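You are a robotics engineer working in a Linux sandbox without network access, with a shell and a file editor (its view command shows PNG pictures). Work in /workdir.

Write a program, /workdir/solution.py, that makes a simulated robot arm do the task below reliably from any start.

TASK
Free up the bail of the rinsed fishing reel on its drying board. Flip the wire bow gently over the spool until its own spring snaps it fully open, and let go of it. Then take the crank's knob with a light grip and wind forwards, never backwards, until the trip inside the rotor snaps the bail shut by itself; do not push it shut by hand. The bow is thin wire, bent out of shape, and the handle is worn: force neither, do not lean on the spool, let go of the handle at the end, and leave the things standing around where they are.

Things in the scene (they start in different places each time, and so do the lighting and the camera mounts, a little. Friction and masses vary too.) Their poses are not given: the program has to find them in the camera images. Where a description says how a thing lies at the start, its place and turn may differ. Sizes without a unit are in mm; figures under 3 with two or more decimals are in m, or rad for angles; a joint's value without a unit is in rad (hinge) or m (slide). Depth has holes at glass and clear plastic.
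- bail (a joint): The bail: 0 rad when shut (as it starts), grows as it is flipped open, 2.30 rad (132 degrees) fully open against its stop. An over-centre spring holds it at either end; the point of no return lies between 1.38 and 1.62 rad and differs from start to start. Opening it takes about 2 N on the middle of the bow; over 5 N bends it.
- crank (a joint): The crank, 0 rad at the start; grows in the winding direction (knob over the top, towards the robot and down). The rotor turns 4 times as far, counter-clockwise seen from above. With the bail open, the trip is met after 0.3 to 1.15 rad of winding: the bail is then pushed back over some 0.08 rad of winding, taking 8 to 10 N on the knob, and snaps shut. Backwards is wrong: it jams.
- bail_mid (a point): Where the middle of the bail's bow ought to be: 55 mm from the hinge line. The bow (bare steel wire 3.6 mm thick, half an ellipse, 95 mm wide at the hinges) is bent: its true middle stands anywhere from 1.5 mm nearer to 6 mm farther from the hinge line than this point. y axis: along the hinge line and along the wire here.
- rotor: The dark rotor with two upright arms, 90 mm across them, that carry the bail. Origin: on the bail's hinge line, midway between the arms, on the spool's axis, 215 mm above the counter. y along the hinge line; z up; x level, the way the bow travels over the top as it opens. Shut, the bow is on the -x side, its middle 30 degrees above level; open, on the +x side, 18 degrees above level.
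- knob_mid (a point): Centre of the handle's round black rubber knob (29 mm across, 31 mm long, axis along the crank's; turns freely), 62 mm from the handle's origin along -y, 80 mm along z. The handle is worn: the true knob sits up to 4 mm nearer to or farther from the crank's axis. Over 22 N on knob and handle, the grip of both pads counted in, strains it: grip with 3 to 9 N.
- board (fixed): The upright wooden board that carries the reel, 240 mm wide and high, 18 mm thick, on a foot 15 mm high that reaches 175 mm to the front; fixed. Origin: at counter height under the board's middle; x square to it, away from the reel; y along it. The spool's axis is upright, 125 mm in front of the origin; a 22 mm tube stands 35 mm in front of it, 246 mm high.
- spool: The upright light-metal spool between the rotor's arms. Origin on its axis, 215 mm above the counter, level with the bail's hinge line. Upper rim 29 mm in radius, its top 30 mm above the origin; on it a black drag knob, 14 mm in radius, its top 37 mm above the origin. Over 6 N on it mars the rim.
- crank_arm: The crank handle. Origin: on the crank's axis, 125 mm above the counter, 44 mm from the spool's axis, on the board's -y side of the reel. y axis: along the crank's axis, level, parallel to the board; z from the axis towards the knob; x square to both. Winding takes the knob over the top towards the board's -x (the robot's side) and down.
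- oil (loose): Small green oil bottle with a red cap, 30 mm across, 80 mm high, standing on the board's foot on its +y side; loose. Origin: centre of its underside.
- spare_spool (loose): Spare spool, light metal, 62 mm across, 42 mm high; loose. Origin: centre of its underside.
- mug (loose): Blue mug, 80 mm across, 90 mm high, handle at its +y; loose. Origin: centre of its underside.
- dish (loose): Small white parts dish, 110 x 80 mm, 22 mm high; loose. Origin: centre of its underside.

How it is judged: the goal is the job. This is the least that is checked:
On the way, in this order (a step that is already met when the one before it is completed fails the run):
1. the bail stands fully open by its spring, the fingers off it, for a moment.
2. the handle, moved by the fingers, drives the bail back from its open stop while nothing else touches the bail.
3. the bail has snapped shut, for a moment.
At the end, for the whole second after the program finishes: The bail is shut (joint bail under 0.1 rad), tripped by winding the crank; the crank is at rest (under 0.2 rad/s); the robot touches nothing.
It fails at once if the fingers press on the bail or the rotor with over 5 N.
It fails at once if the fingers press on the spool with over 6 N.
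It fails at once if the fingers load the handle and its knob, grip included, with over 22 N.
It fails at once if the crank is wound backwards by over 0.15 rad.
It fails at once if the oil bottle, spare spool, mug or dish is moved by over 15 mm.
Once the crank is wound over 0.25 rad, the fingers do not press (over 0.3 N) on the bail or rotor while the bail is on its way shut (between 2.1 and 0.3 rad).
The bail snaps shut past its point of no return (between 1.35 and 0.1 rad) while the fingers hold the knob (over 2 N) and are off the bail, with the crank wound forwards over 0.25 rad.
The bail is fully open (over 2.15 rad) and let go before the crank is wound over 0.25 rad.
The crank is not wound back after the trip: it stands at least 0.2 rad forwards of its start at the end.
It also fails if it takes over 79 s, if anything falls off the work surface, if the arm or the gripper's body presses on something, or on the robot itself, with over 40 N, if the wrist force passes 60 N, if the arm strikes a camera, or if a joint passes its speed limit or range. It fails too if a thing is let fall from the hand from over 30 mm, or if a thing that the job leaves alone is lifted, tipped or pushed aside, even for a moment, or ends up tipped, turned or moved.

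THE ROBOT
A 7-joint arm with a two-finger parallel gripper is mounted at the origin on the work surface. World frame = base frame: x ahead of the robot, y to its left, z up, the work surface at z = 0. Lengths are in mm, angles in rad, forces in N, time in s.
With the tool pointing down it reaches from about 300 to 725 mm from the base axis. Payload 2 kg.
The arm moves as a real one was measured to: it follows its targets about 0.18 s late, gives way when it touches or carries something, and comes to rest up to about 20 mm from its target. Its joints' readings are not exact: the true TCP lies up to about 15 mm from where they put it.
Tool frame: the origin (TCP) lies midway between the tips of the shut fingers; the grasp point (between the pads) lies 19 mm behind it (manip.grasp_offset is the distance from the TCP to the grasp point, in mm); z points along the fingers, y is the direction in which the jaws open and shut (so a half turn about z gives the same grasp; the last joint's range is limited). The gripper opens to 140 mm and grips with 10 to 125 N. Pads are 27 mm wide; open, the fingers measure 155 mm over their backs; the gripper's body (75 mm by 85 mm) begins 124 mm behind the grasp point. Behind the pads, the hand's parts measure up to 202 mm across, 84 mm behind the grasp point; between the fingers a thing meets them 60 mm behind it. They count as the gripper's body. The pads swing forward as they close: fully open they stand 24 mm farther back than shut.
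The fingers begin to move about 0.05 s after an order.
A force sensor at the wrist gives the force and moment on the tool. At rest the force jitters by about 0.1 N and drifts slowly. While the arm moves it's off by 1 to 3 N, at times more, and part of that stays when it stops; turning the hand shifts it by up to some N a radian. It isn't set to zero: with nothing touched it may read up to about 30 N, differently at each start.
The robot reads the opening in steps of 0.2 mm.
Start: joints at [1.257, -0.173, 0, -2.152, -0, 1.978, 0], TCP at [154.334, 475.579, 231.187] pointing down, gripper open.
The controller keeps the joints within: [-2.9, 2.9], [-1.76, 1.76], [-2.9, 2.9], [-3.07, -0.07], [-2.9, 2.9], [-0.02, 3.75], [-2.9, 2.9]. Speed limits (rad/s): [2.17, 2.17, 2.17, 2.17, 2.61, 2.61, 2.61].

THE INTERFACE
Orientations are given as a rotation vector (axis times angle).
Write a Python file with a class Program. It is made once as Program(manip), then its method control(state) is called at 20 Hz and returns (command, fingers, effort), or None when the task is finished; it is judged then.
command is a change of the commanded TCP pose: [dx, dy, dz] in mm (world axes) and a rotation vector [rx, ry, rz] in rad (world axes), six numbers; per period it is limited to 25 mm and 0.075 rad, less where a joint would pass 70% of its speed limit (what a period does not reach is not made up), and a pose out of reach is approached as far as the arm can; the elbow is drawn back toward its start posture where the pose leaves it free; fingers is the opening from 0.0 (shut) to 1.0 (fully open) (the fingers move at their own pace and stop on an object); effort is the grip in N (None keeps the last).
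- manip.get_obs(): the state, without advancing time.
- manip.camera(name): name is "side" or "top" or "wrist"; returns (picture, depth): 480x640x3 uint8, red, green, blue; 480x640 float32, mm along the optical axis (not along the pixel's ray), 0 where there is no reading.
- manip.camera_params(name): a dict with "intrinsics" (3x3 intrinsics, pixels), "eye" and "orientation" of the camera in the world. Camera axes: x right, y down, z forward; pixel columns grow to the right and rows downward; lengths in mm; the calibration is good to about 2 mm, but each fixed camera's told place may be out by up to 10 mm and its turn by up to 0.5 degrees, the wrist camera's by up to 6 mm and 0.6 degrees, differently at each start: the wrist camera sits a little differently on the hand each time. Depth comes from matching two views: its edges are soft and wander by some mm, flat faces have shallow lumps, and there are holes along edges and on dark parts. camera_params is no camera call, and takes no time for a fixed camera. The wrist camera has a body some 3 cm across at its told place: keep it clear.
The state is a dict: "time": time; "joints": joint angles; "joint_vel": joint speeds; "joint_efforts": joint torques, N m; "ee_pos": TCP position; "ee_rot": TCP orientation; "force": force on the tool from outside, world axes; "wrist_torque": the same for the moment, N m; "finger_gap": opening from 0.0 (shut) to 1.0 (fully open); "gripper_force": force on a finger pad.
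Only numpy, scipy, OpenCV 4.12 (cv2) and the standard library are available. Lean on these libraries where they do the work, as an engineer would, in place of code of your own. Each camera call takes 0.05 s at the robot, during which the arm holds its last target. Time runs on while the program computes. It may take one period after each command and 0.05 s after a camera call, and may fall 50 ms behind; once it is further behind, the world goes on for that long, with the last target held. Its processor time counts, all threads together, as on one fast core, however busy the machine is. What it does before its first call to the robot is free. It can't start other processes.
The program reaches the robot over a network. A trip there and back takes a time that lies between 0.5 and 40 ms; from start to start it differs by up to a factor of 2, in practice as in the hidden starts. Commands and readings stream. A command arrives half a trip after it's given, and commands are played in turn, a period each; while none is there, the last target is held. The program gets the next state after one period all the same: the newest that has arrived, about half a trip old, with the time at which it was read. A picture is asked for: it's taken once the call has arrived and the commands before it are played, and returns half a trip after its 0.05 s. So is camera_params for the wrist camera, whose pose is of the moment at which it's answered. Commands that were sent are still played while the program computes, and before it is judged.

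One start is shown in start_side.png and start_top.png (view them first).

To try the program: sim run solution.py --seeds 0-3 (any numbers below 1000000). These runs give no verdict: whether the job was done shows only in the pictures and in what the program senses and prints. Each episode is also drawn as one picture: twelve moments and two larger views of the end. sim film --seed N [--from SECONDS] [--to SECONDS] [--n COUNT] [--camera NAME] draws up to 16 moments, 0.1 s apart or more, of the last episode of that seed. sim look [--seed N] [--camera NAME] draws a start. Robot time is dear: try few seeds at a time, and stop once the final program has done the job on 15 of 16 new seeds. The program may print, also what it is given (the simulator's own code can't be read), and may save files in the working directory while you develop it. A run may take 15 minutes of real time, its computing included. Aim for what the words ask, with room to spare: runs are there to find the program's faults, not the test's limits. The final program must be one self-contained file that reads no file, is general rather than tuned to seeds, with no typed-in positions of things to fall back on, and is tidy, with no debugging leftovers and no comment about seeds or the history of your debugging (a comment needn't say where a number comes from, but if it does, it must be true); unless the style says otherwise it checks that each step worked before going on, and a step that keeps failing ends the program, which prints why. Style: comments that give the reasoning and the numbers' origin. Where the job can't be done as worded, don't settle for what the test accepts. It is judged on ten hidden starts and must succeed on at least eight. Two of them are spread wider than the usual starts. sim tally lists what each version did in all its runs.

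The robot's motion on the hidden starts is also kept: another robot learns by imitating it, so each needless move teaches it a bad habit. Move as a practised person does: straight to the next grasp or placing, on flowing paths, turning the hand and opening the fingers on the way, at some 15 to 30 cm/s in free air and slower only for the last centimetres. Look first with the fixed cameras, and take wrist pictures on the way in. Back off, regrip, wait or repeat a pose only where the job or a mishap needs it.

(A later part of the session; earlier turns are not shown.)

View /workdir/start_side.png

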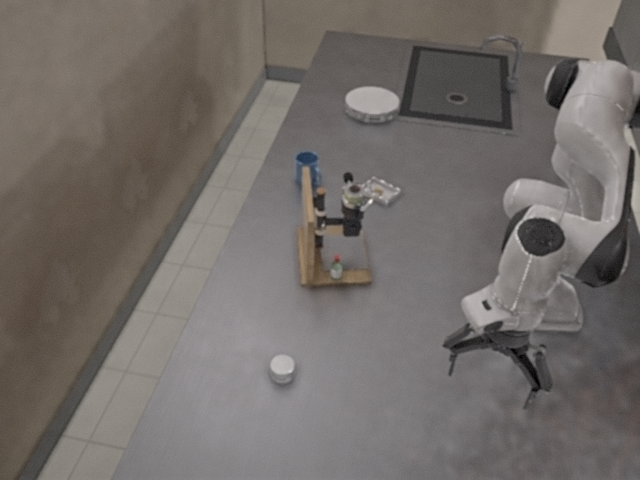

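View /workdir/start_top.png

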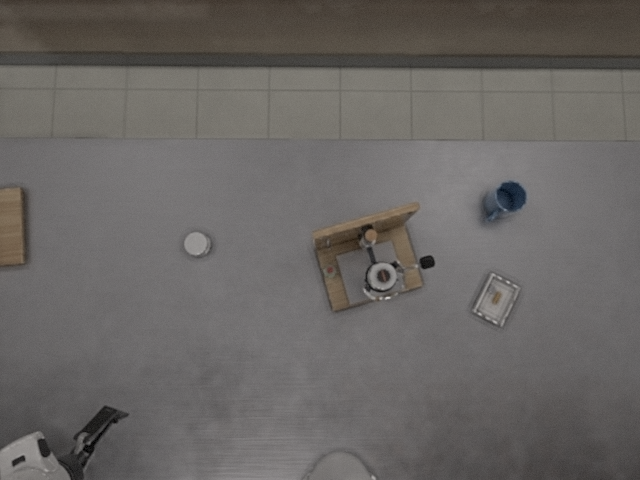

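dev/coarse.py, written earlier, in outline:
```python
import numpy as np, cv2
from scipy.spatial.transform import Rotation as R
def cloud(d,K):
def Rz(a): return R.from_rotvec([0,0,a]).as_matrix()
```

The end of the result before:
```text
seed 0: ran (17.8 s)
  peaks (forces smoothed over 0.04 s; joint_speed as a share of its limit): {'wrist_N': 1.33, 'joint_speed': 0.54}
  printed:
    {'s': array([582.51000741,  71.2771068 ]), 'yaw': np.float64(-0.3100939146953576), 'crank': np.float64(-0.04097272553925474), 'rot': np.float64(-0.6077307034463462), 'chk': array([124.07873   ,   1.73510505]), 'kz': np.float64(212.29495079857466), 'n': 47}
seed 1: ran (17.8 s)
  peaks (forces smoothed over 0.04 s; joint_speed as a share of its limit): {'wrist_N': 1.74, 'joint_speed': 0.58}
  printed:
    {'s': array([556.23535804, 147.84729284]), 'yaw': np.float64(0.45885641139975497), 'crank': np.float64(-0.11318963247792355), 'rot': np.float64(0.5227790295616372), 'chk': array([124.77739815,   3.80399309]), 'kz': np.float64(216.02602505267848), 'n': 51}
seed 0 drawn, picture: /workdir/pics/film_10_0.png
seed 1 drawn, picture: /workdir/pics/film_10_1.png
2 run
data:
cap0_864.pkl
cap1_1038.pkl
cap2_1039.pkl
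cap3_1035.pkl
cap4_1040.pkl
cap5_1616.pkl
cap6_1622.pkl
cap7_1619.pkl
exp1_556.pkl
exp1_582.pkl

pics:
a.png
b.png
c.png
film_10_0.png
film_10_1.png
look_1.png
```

```bash
cd /workdir; cat > dev/plot.py <<'E'
import numpy as np,cv2
COL=[(0,0,220),(0,150,0),(220,0,0),(0,160,200),(180,0,180),(120,120,0),(0,0,0)]
def plot(t,panels,fn,W=1600,H=230):
    ims=[]
    for name,Y in panels:
        Y=np.asarray(Y,float).reshape(len(t),-1);im=np.full((H,W,3),255,np.uint8);lo,hi=np.nanmin(Y),np.nanmax(Y)+1e-6
        fx=lambda x:(50+(x-t[0])/(t[-1]-t[0])*(W-60));fy=lambda y:H-15-(y-lo)/(hi-lo)*(H-30)
        st=10**np.floor(np.log10((hi-lo)/2));st*=2 if (hi-lo)/st>10 else 1
        for y in np.arange(np.ceil(lo/st)*st,hi,st):
            cv2.line(im,(50,int(fy(y))),(W,int(fy(y))),(220,)*3);cv2.putText(im,'%.3g'%y,(2,int(fy(y))+4),0,.4,(0,0,0))
        for x in np.arange(np.ceil(t[0]),t[-1]):
            cv2.line(im,(int(fx(x)),0),(int(fx(x)),H),(220,)*3);cv2.putText(im,'%g'%x,(int(fx(x)),H-2),0,.4,(0,0,0))
        for k in range(Y.shape[1]):
            g=np.isfinite(Y[:,k]);cv2.polylines(im,[np.c_[fx(t[g]),fy(Y[g,k])].astype(np.int32)],False,COL[k],1,cv2.LINE_AA)
        cv2.putText(im,name,(60,14),0,.55,(0,0,0));ims.append(im)
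    cv2.imwrite(fn,np.vstack(ims))
E
cat > dev/v3.py <<'E'
import sys;sys.path.insert(0,'dev')
from plot import *
import pickle
from scipy.spatial.transform import Rotation as R
np.set_printoptions(precision=2,suppress=True,linewidth=170)
rows=[];pan=[]
for f in('582','556'):
    log,pics,c=pickle.load(open('data/exp1_%s.pkl'%f,'rb'))
    G=lambda k:np.array([l[k] for l in log]);t=G('time')
    er=np.degrees((R.from_rotvec(G('ee_rot'))*R.from_rotvec(G('cr')).inv()).as_rotvec())
    plot(t,[('err',np.clip(G('ee_pos')-G('cp'),-25,25)),('roterr',np.clip(er,-5,5)),('F',G('force')-G('force')[0]),('q',G('joints')),('gap,gf',np.c_[G('finger_gap')*10,G('gripper_force')])],'pics/p%s.png'%f)
    for p in pics: print(p['tag'],p['st0']['time'],p['st']['time'],p['st2']['time'],R.from_rotvec(p['st']['ee_rot']).inv().apply(p['p']['eye']-p['st']['ee_pos']))
    print(np.c_[t,G('cp')-G('cp')[-62],G('ee_pos')-G('ee_pos')[-62]][-62:])
    ims=[p['im'][...,::-1] for p in pics[1:]]
    ds=[]
    for p in pics[1:]:
        z=cv2.applyColorMap(np.clip((p['d']-150)/250*255,0,255).astype(np.uint8),cv2.COLORMAP_TURBO);z[p['d']==0]=0;ds.append(z)
    cv2.imwrite('pics/w%s.png'%f,np.vstack([np.hstack(ims[:3]),np.hstack(ds[:3]),np.hstack(ims[4:]),np.hstack(ds[4:])]))
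E
python3 dev/v3.py
```

View /workdir/pics/w582.png

View /workdir/pics/p582.png

View /workdir/pics/film_10_1.png

```text
open 0.0 0.15 0.175 [ -73.55  -14.91 -225.17]
far 3.275 3.3583 3.3917 [ -73.56  -14.86 -225.18]
arc30 4.9917 5.075 5.1 [ -73.55  -14.91 -225.17]
arc60 6.7 6.7833 6.8167 [ -73.56  -14.91 -225.18]
arc90 8.4167 8.5 8.525 [ -73.56  -14.9  -225.19]
arc120 10.125 10.2083 10.2417 [ -73.6   -14.83 -225.16]
k90 11.9417 12.025 12.05 [ -73.52  -14.91 -225.17]
k35 13.35 13.4333 13.4667 [ -73.55  -14.91 -225.18]
[[13.25  0.    0.    0.    0.    0.    0.  ]
 [13.3   0.    0.    0.    0.   -0.29  0.03]
 [13.35  1.5   0.    0.    0.01 -0.49  0.04]
 [13.52  3.    0.    0.    0.03 -0.59  0.07]
 [13.57  3.    0.    0.    0.04 -0.54  0.08]
 [13.62  3.    0.    0.    0.06 -0.45  0.08]
 [13.67  3.    0.    0.    0.22 -0.3   0.14]
 [13.72  3.    0.    0.    0.46 -0.1   0.2 ]
 [13.77  3.    0.    0.    0.65  0.12  0.25]
 [13.82  3.    0.    0.    0.76  0.3   0.28]
 [13.87  3.    0.    0.    0.82  0.43  0.29]
 [13.92  3.    0.    0.    0.85  0.5   0.3 ]
 [13.97  3.    1.5   0.    0.86  0.51  0.3 ]
 [14.02  3.    3.    0.    0.86  0.48  0.3 ]
 [14.07  3.    3.    0.    0.86  0.44  0.3 ]
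 [14.12  3.    3.    0.    0.88  0.47  0.32]
 [14.17  3.    3.    0.    0.99  0.77  0.36]
 [14.22  3.    3.    0.    1.18  1.35  0.42]
 [14.27  3.    3.    0.    1.38  2.02  0.46]
 [14.32  3.    3.    0.    1.55  2.62  0.48]
 [14.37  3.    3.    0.    1.66  3.06  0.5 ]
 [14.42  3.    3.    0.    1.72  3.33  0.5 ]
 [14.47  3.    3.    1.5   1.74  3.43  0.5 ]
 [14.52  3.    3.    3.    1.74  3.41  0.5 ]
 [14.57  3.    3.    3.    1.73  3.31  0.5 ]
 [14.62  3.    3.    3.    1.73  3.18  0.5 ]
 [14.67  3.    3.    3.    1.71  3.05  0.5 ]
 [14.72  3.    3.    3.    1.7   2.95  0.5 ]
 [14.77  3.    3.    3.    1.7   2.87  0.49]
 [14.82  3.    3.    3.    1.7   2.82  0.49]
 [14.87  3.    3.    3.    1.69  2.81  0.49]
 [14.92  3.    3.    3.    1.69  2.82  0.49]
 [14.97  1.5   3.    3.    1.69  2.83  0.49]
 [15.02  0.    3.    3.    1.7   2.85  0.49]
 [15.07  0.    3.    3.    1.7   2.86  0.48]
 [15.12  0.    3.    3.    1.7   2.85  0.48]
 [15.17  0.    3.    3.    1.69  2.77  0.48]
 [15.22  0.    3.    3.    1.68  2.6   0.48]
 [15.27  0.    3.    3.    1.66  2.41  0.48]
 [15.32  0.    3.    3.    1.65  2.22  0.47]
 [15.37  0.    3.    3.    1.64  2.08  0.47]
 [15.42  0.    3.    3.    1.63  2.    0.47]
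 [15.47  0.    1.5   3.    1.63  1.97  0.47]
 [15.52  0.    0.    3.    1.62  1.97  0.47]
 [15.57  0.    0.    3.    1.63  1.99  0.46]
 [15.62  0.    0.    3.    1.62  1.96  0.46]
 [15.67  0.    0.    3.    1.6   1.69  0.46]
 [15.72  0.    0.    3.    1.56  1.13  0.46]
 [15.77  0.    0.    3.    1.5   0.45  0.46]
 [15.82  0.    0.    3.    1.45 -0.19  0.46]
 [15.87  0.    0.    3.    1.41 -0.67  0.46]
 [15.92  0.    0.    3.    1.38 -0.97  0.46]
 [15.97  0.    0.    1.5   1.37 -1.08  0.46]
 [16.02  0.    0.    0.    1.37 -1.07  0.46]
 [16.07  0.    0.    0.    1.38 -0.99  0.45]
 [16.12  0.    0.    0.    1.39 -0.87  0.45]
 [16.17  0.    0.    0.    1.4  -0.76  0.45]
 [16.22  0.    0.    0.    1.41 -0.66  0.45]
 [16.27  0.    0.    0.    1.41 -0.6   0.44]
 [16.32  0.    0.    0.    1.41 -0.57  0.44]
 [16.37  0.    0.    0.    1.41 -0.58  0.44]
 [16.42  0.    0.    0.    1.41 -0.6   0.44]]
open 0.0 0.1417 0.175 [ -73.55  -14.92 -225.17]
far 3.275 3.3583 3.3917 [ -73.56  -15.   -225.33]
arc30 4.9917 5.0667 5.1 [ -73.56  -14.93 -225.17]
arc60 6.7 6.7833 6.8167 [ -73.43  -14.96 -225.29]
arc90 8.4167 8.4917 8.525 [ -73.49  -14.88 -225.21]
arc120 10.125 10.2083 10.2417 [ -73.49  -14.86 -225.17]
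k90 11.9417 12.0167 12.05 [ -73.37  -14.81 -225.17]
k35 13.35 13.4333 13.4667 [ -73.57  -14.99 -225.19]
[[13.25  0.    0.    0.    0.    0.    0.  ]
 [13.3   0.    0.    0.   -0.26 -0.26  0.64]
 [13.35  1.5   0.    0.   -0.45 -0.5   1.11]
 [13.52  3.    0.    0.   -0.78 -0.78  1.45]
 [13.57  3.    0.    0.   -0.82 -0.74  1.34]
 [13.62  3.    0.    0.   -0.86 -0.7   1.24]
 [13.67  3.    0.    0.   -0.89 -0.63  1.23]
 [13.72  3.    0.    0.   -0.87 -0.51  1.24]
 [13.77  3.    0.    0.   -0.87 -0.38  1.26]
 [13.82  3.    0.    0.   -0.86 -0.26  1.28]
 [13.87  3.    0.    0.   -0.85 -0.19  1.3 ]
 [13.92  3.    0.    0.   -0.86 -0.18  1.34]
 [13.97  3.    1.5   0.   -0.85 -0.19  1.38]
 [14.02  3.    3.    0.   -0.85 -0.22  1.42]
 [14.07  3.    3.    0.   -0.85 -0.26  1.45]
 [14.12  3.    3.    0.   -0.83 -0.21  1.51]
 [14.17  3.    3.    0.   -0.73  0.13  1.6 ]
 [14.22  3.    3.    0.   -0.58  0.76  1.7 ]
 [14.27  3.    3.    0.   -0.47  1.47  1.76]
 [14.32  3.    3.    0.   -0.4   2.1   1.8 ]
 [14.37  3.    3.    0.   -0.36  2.61  1.82]
 [14.42  3.    3.    0.   -0.34  2.94  1.84]
 [14.47  3.    3.    1.5  -0.34  3.11  1.86]
 [14.52  3.    3.    3.   -0.34  3.14  1.89]
 [14.57  3.    3.    3.   -0.34  3.08  1.93]
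 [14.62  3.    3.    3.   -0.36  2.99  1.98]
 [14.67  3.    3.    3.   -0.38  2.94  2.05]
 [14.72  3.    3.    3.   -0.39  2.92  2.14]
 [14.77  3.    3.    3.   -0.4   2.92  2.22]
 [14.82  3.    3.    3.   -0.43  2.9   2.28]
 [14.87  3.    3.    3.   -0.46  2.9   2.32]
 [14.92  3.    3.    3.   -0.5   2.91  2.36]
 [14.97  1.5   3.    3.   -0.53  2.94  2.4 ]
 [15.02  0.    3.    3.   -0.57  2.98  2.43]
 [15.07  0.    3.    3.   -0.61  3.01  2.46]
 [15.12  0.    3.    3.   -0.64  3.03  2.5 ]
 [15.17  0.    3.    3.   -0.66  3.04  2.58]
 [15.22  0.    3.    3.   -0.67  2.98  2.74]
 [15.27  0.    3.    3.   -0.65  2.9   2.96]
 [15.32  0.    3.    3.   -0.64  2.8   3.18]
 [15.37  0.    3.    3.   -0.63  2.73  3.39]
 [15.42  0.    3.    3.   -0.64  2.68  3.55]
 [15.47  0.    1.5   3.   -0.64  2.65  3.67]
 [15.52  0.    0.    3.   -0.67  2.65  3.73]
 [15.57  0.    0.    3.   -0.69  2.66  3.76]
 [15.62  0.    0.    3.   -0.72  2.58  3.77]
 [15.67  0.    0.    3.   -0.75  2.22  3.73]
 [15.72  0.    0.    3.   -0.76  1.58  3.69]
 [15.77  0.    0.    3.   -0.73  0.9   3.68]
 [15.82  0.    0.    3.   -0.71  0.3   3.7 ]
 [15.87  0.    0.    3.   -0.69 -0.15  3.73]
 [15.92  0.    0.    3.   -0.68 -0.44  3.77]
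 [15.97  0.    0.    1.5  -0.69 -0.59  3.8 ]
 [16.02  0.    0.    0.   -0.7  -0.61  3.83]
 [16.07  0.    0.    0.   -0.73 -0.56  3.86]
 [16.12  0.    0.    0.   -0.78 -0.47  3.85]
 [16.17  0.    0.    0.   -0.91 -0.38  3.66]
 [16.22  0.    0.    0.   -1.   -0.3   3.22]
 [16.27  0.    0.    0.   -1.13 -0.24  2.67]
 [16.32  0.    0.    0.   -1.3  -0.18  2.18]
 [16.37  0.    0.    0.   -1.44 -0.13  1.82]
 [16.42  0.    0.    0.   -1.54 -0.1   1.6 ]]
```

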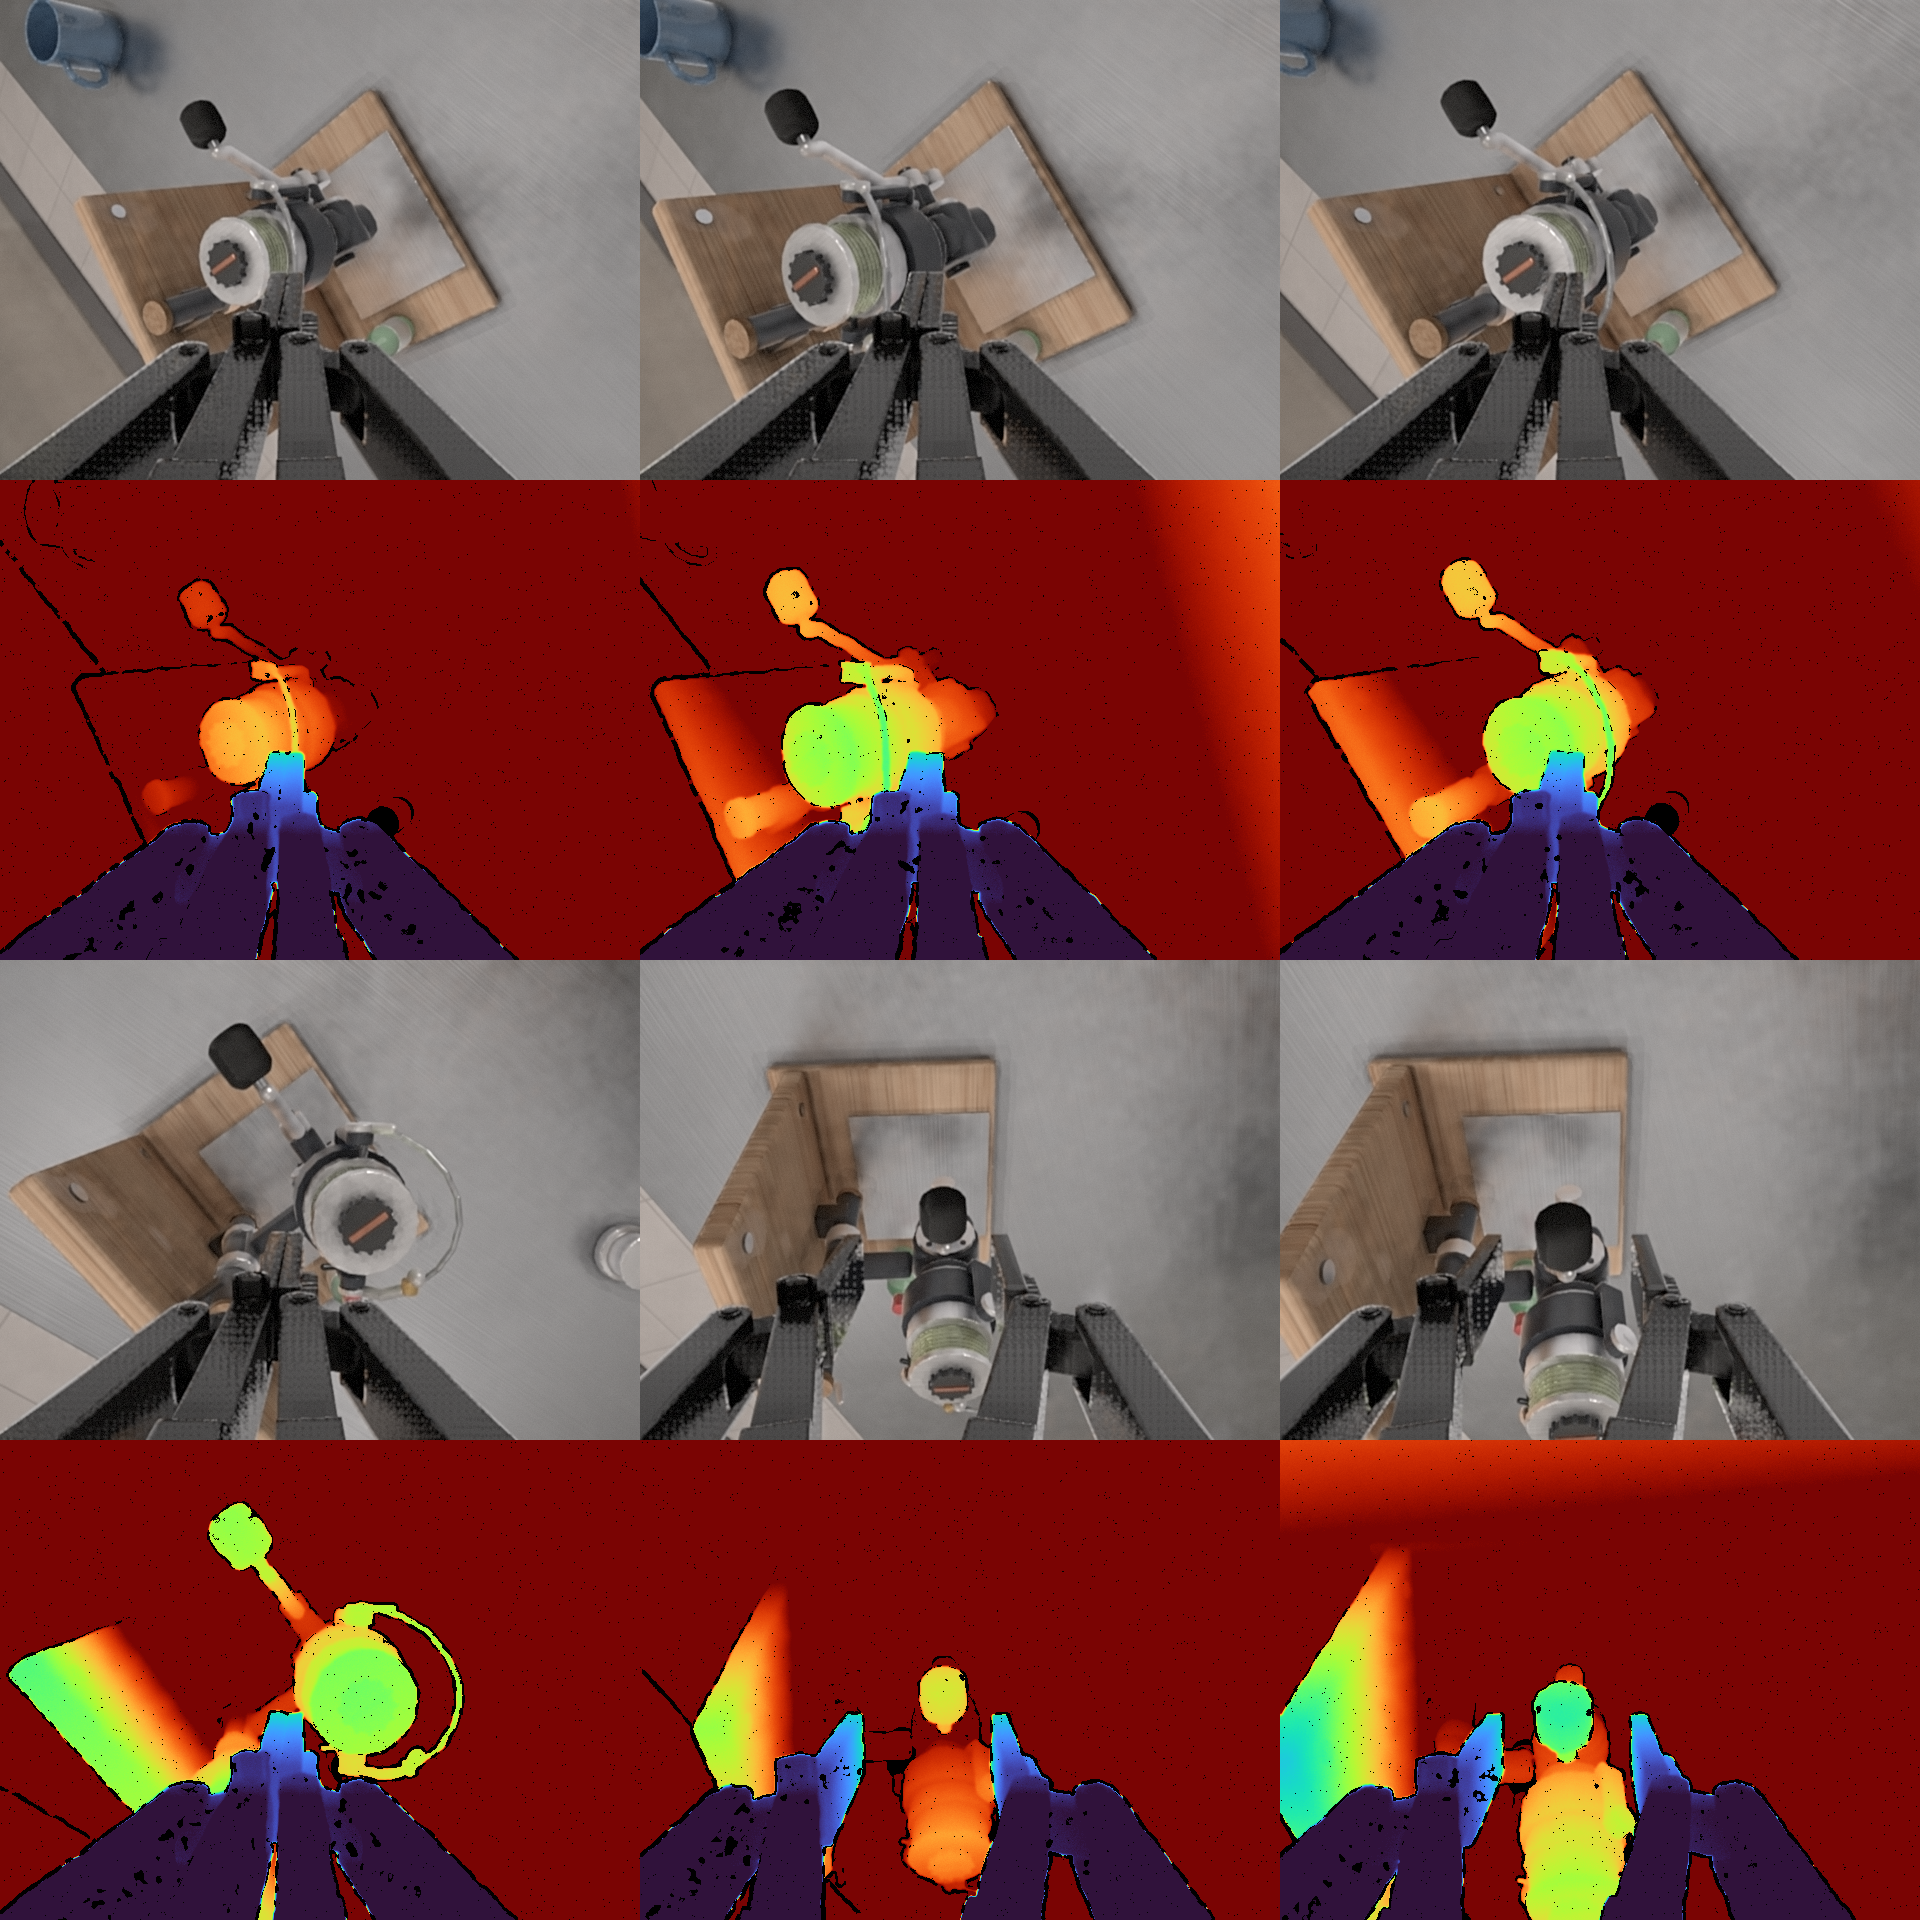

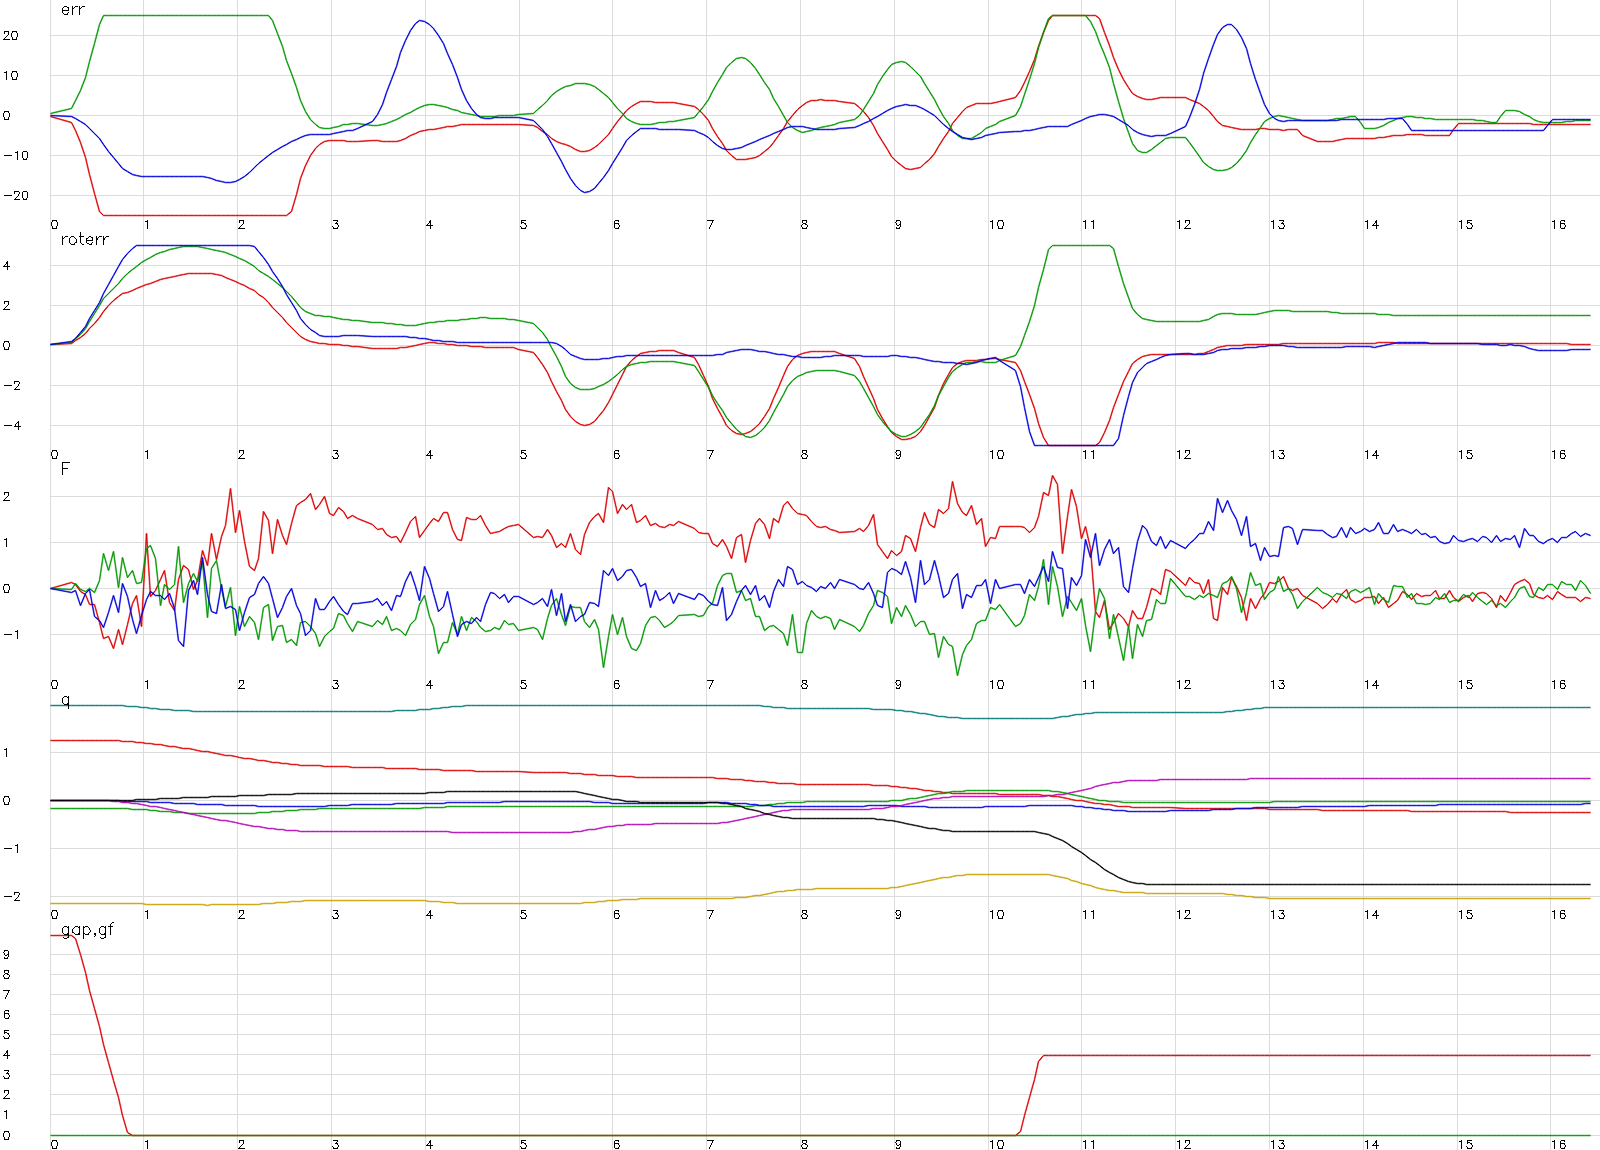

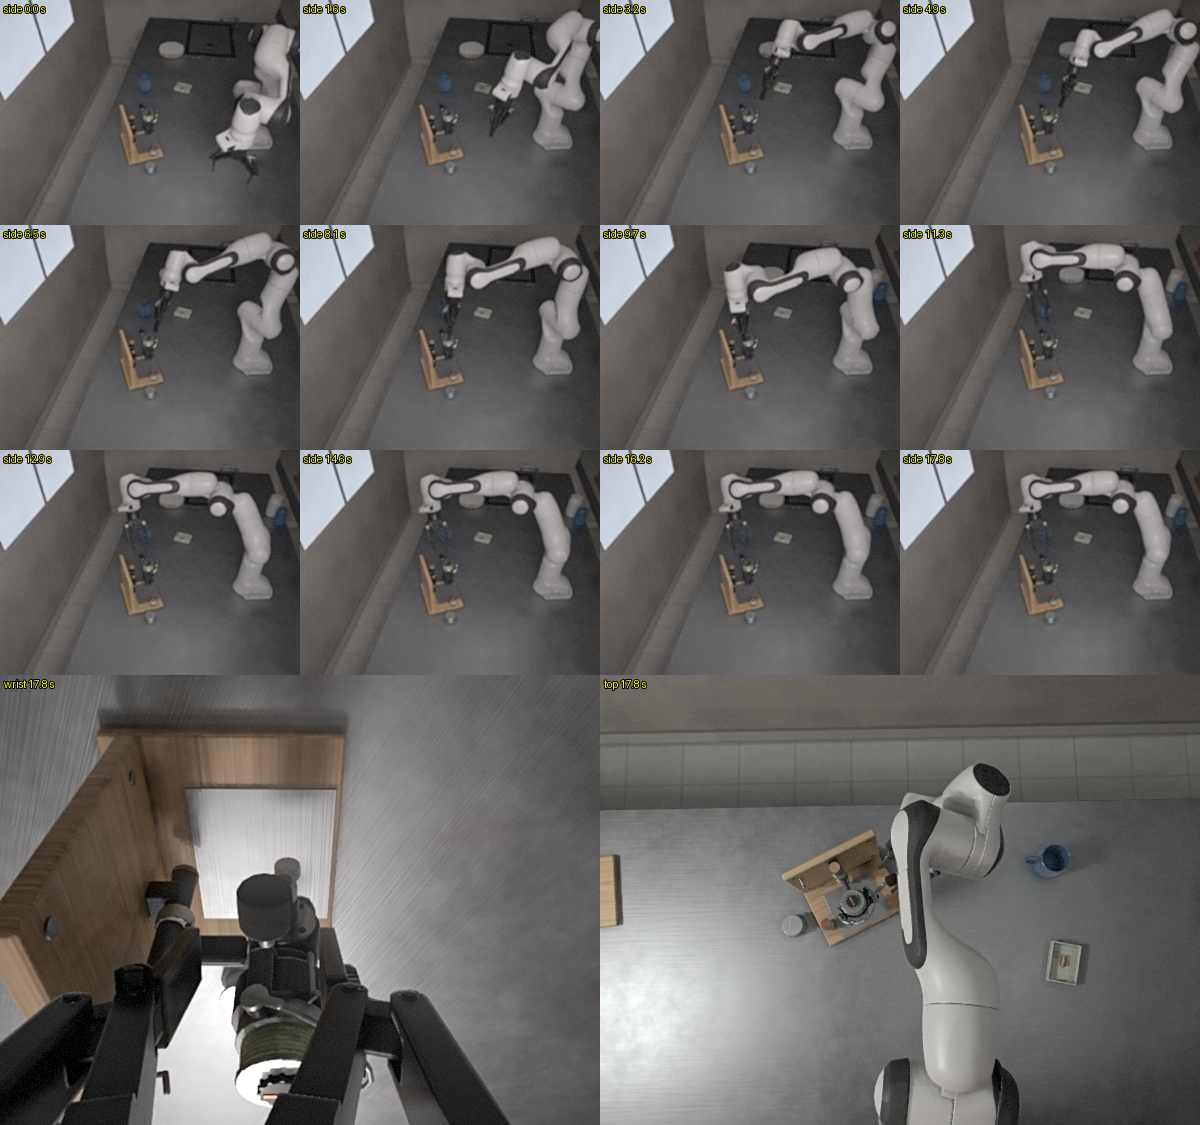

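```bash
cd /workdir; cat > dev/v4.py <<'E'
import sys;sys.path.insert(0,'dev')
import pickle,numpy as np,cv2
from coarse import *
def scat(P,C,ax,lim,sc=4):
    W,H=int((lim[1]-lim[0])*sc),int((lim[3]-lim[2])*sc);im=np.full((H,W,3),255,np.uint8)
    for g in range(-200,300,10):
        c=(150,150,255) if g==0 else (230,)*3
        cv2.line(im,(int((g-lim[0])*sc),0),(int((g-lim[0])*sc),H),c);cv2.line(im,(0,int((lim[3]-g)*sc)),(W,int((lim[3]-g)*sc)),c)
    u=((P[:,ax[0]]-lim[0])*sc).astype(int);v=((lim[3]-P[:,ax[1]])*sc).astype(int);k=(u>=0)&(u<W-1)&(v>=0)&(v<H-1)
    for a,b in((0,0),(0,1),(1,0),(1,1)): im[v[k]+a,u[k]+b]=C[k]
    return im
if __name__=='__main__':
  for f in('582','556'):
    log,pics,c=pickle.load(open('data/exp1_%s.pkl'%f,'rb'));rows=[]
    for p in [pics[i] for i in(1,2,4,5)]:
        q=p['p'];d=p['d'];P=(cloud(d,q['intrinsics'])@R.from_rotvec(q['orientation']).as_matrix().T+q['eye'])[d>0]
        Q=(P-[*c['s'],215])@Rz(c['yaw']+c['rot']);k=(abs(Q[:,0])<75)&(abs(Q[:,1])<70)&(Q[:,2]>-20)&(Q[:,2]<58);Q=Q[k]
        C=cv2.applyColorMap(np.clip((Q[:,2]+20)*3.3,0,255).astype(np.uint8),cv2.COLORMAP_TURBO)[:,0]
        rows.append(np.vstack([scat(Q,C,(0,1),(-70,50,-70,70)),scat(Q,C,(0,2),(-70,50,-20,60)),scat(Q,C,(1,2),(-60,60,-20,60))]))
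    cv2.imwrite('pics/c%s.png'%f,np.hstack(rows))
  z=lambda im,x,y:cv2.resize(im[y-50:y+70,x-60:x+60,::-1],None,fx=5,fy=5,interpolation=cv2.INTER_CUBIC)
  def dz(d):
    z=cv2.applyColorMap(np.clip((d-160)/100*255,0,255).astype(np.uint8),cv2.COLORMAP_TURBO);z[d==0]=0;return z[...,::-1]
  L=[(pics[0],80,320),(pics[0],480,320),(pics[2],285,290)]
  cv2.imwrite('pics/a.png',np.vstack([np.hstack([z(p['im'],x,y) for p,x,y in L]),np.hstack([z(dz(p['d']),x,y) for p,x,y in L])]))
E
python3 dev/v4.py
```

View /workdir/pics/c582.png

View /workdir/pics/c556.png

View /workdir/pics/a.png

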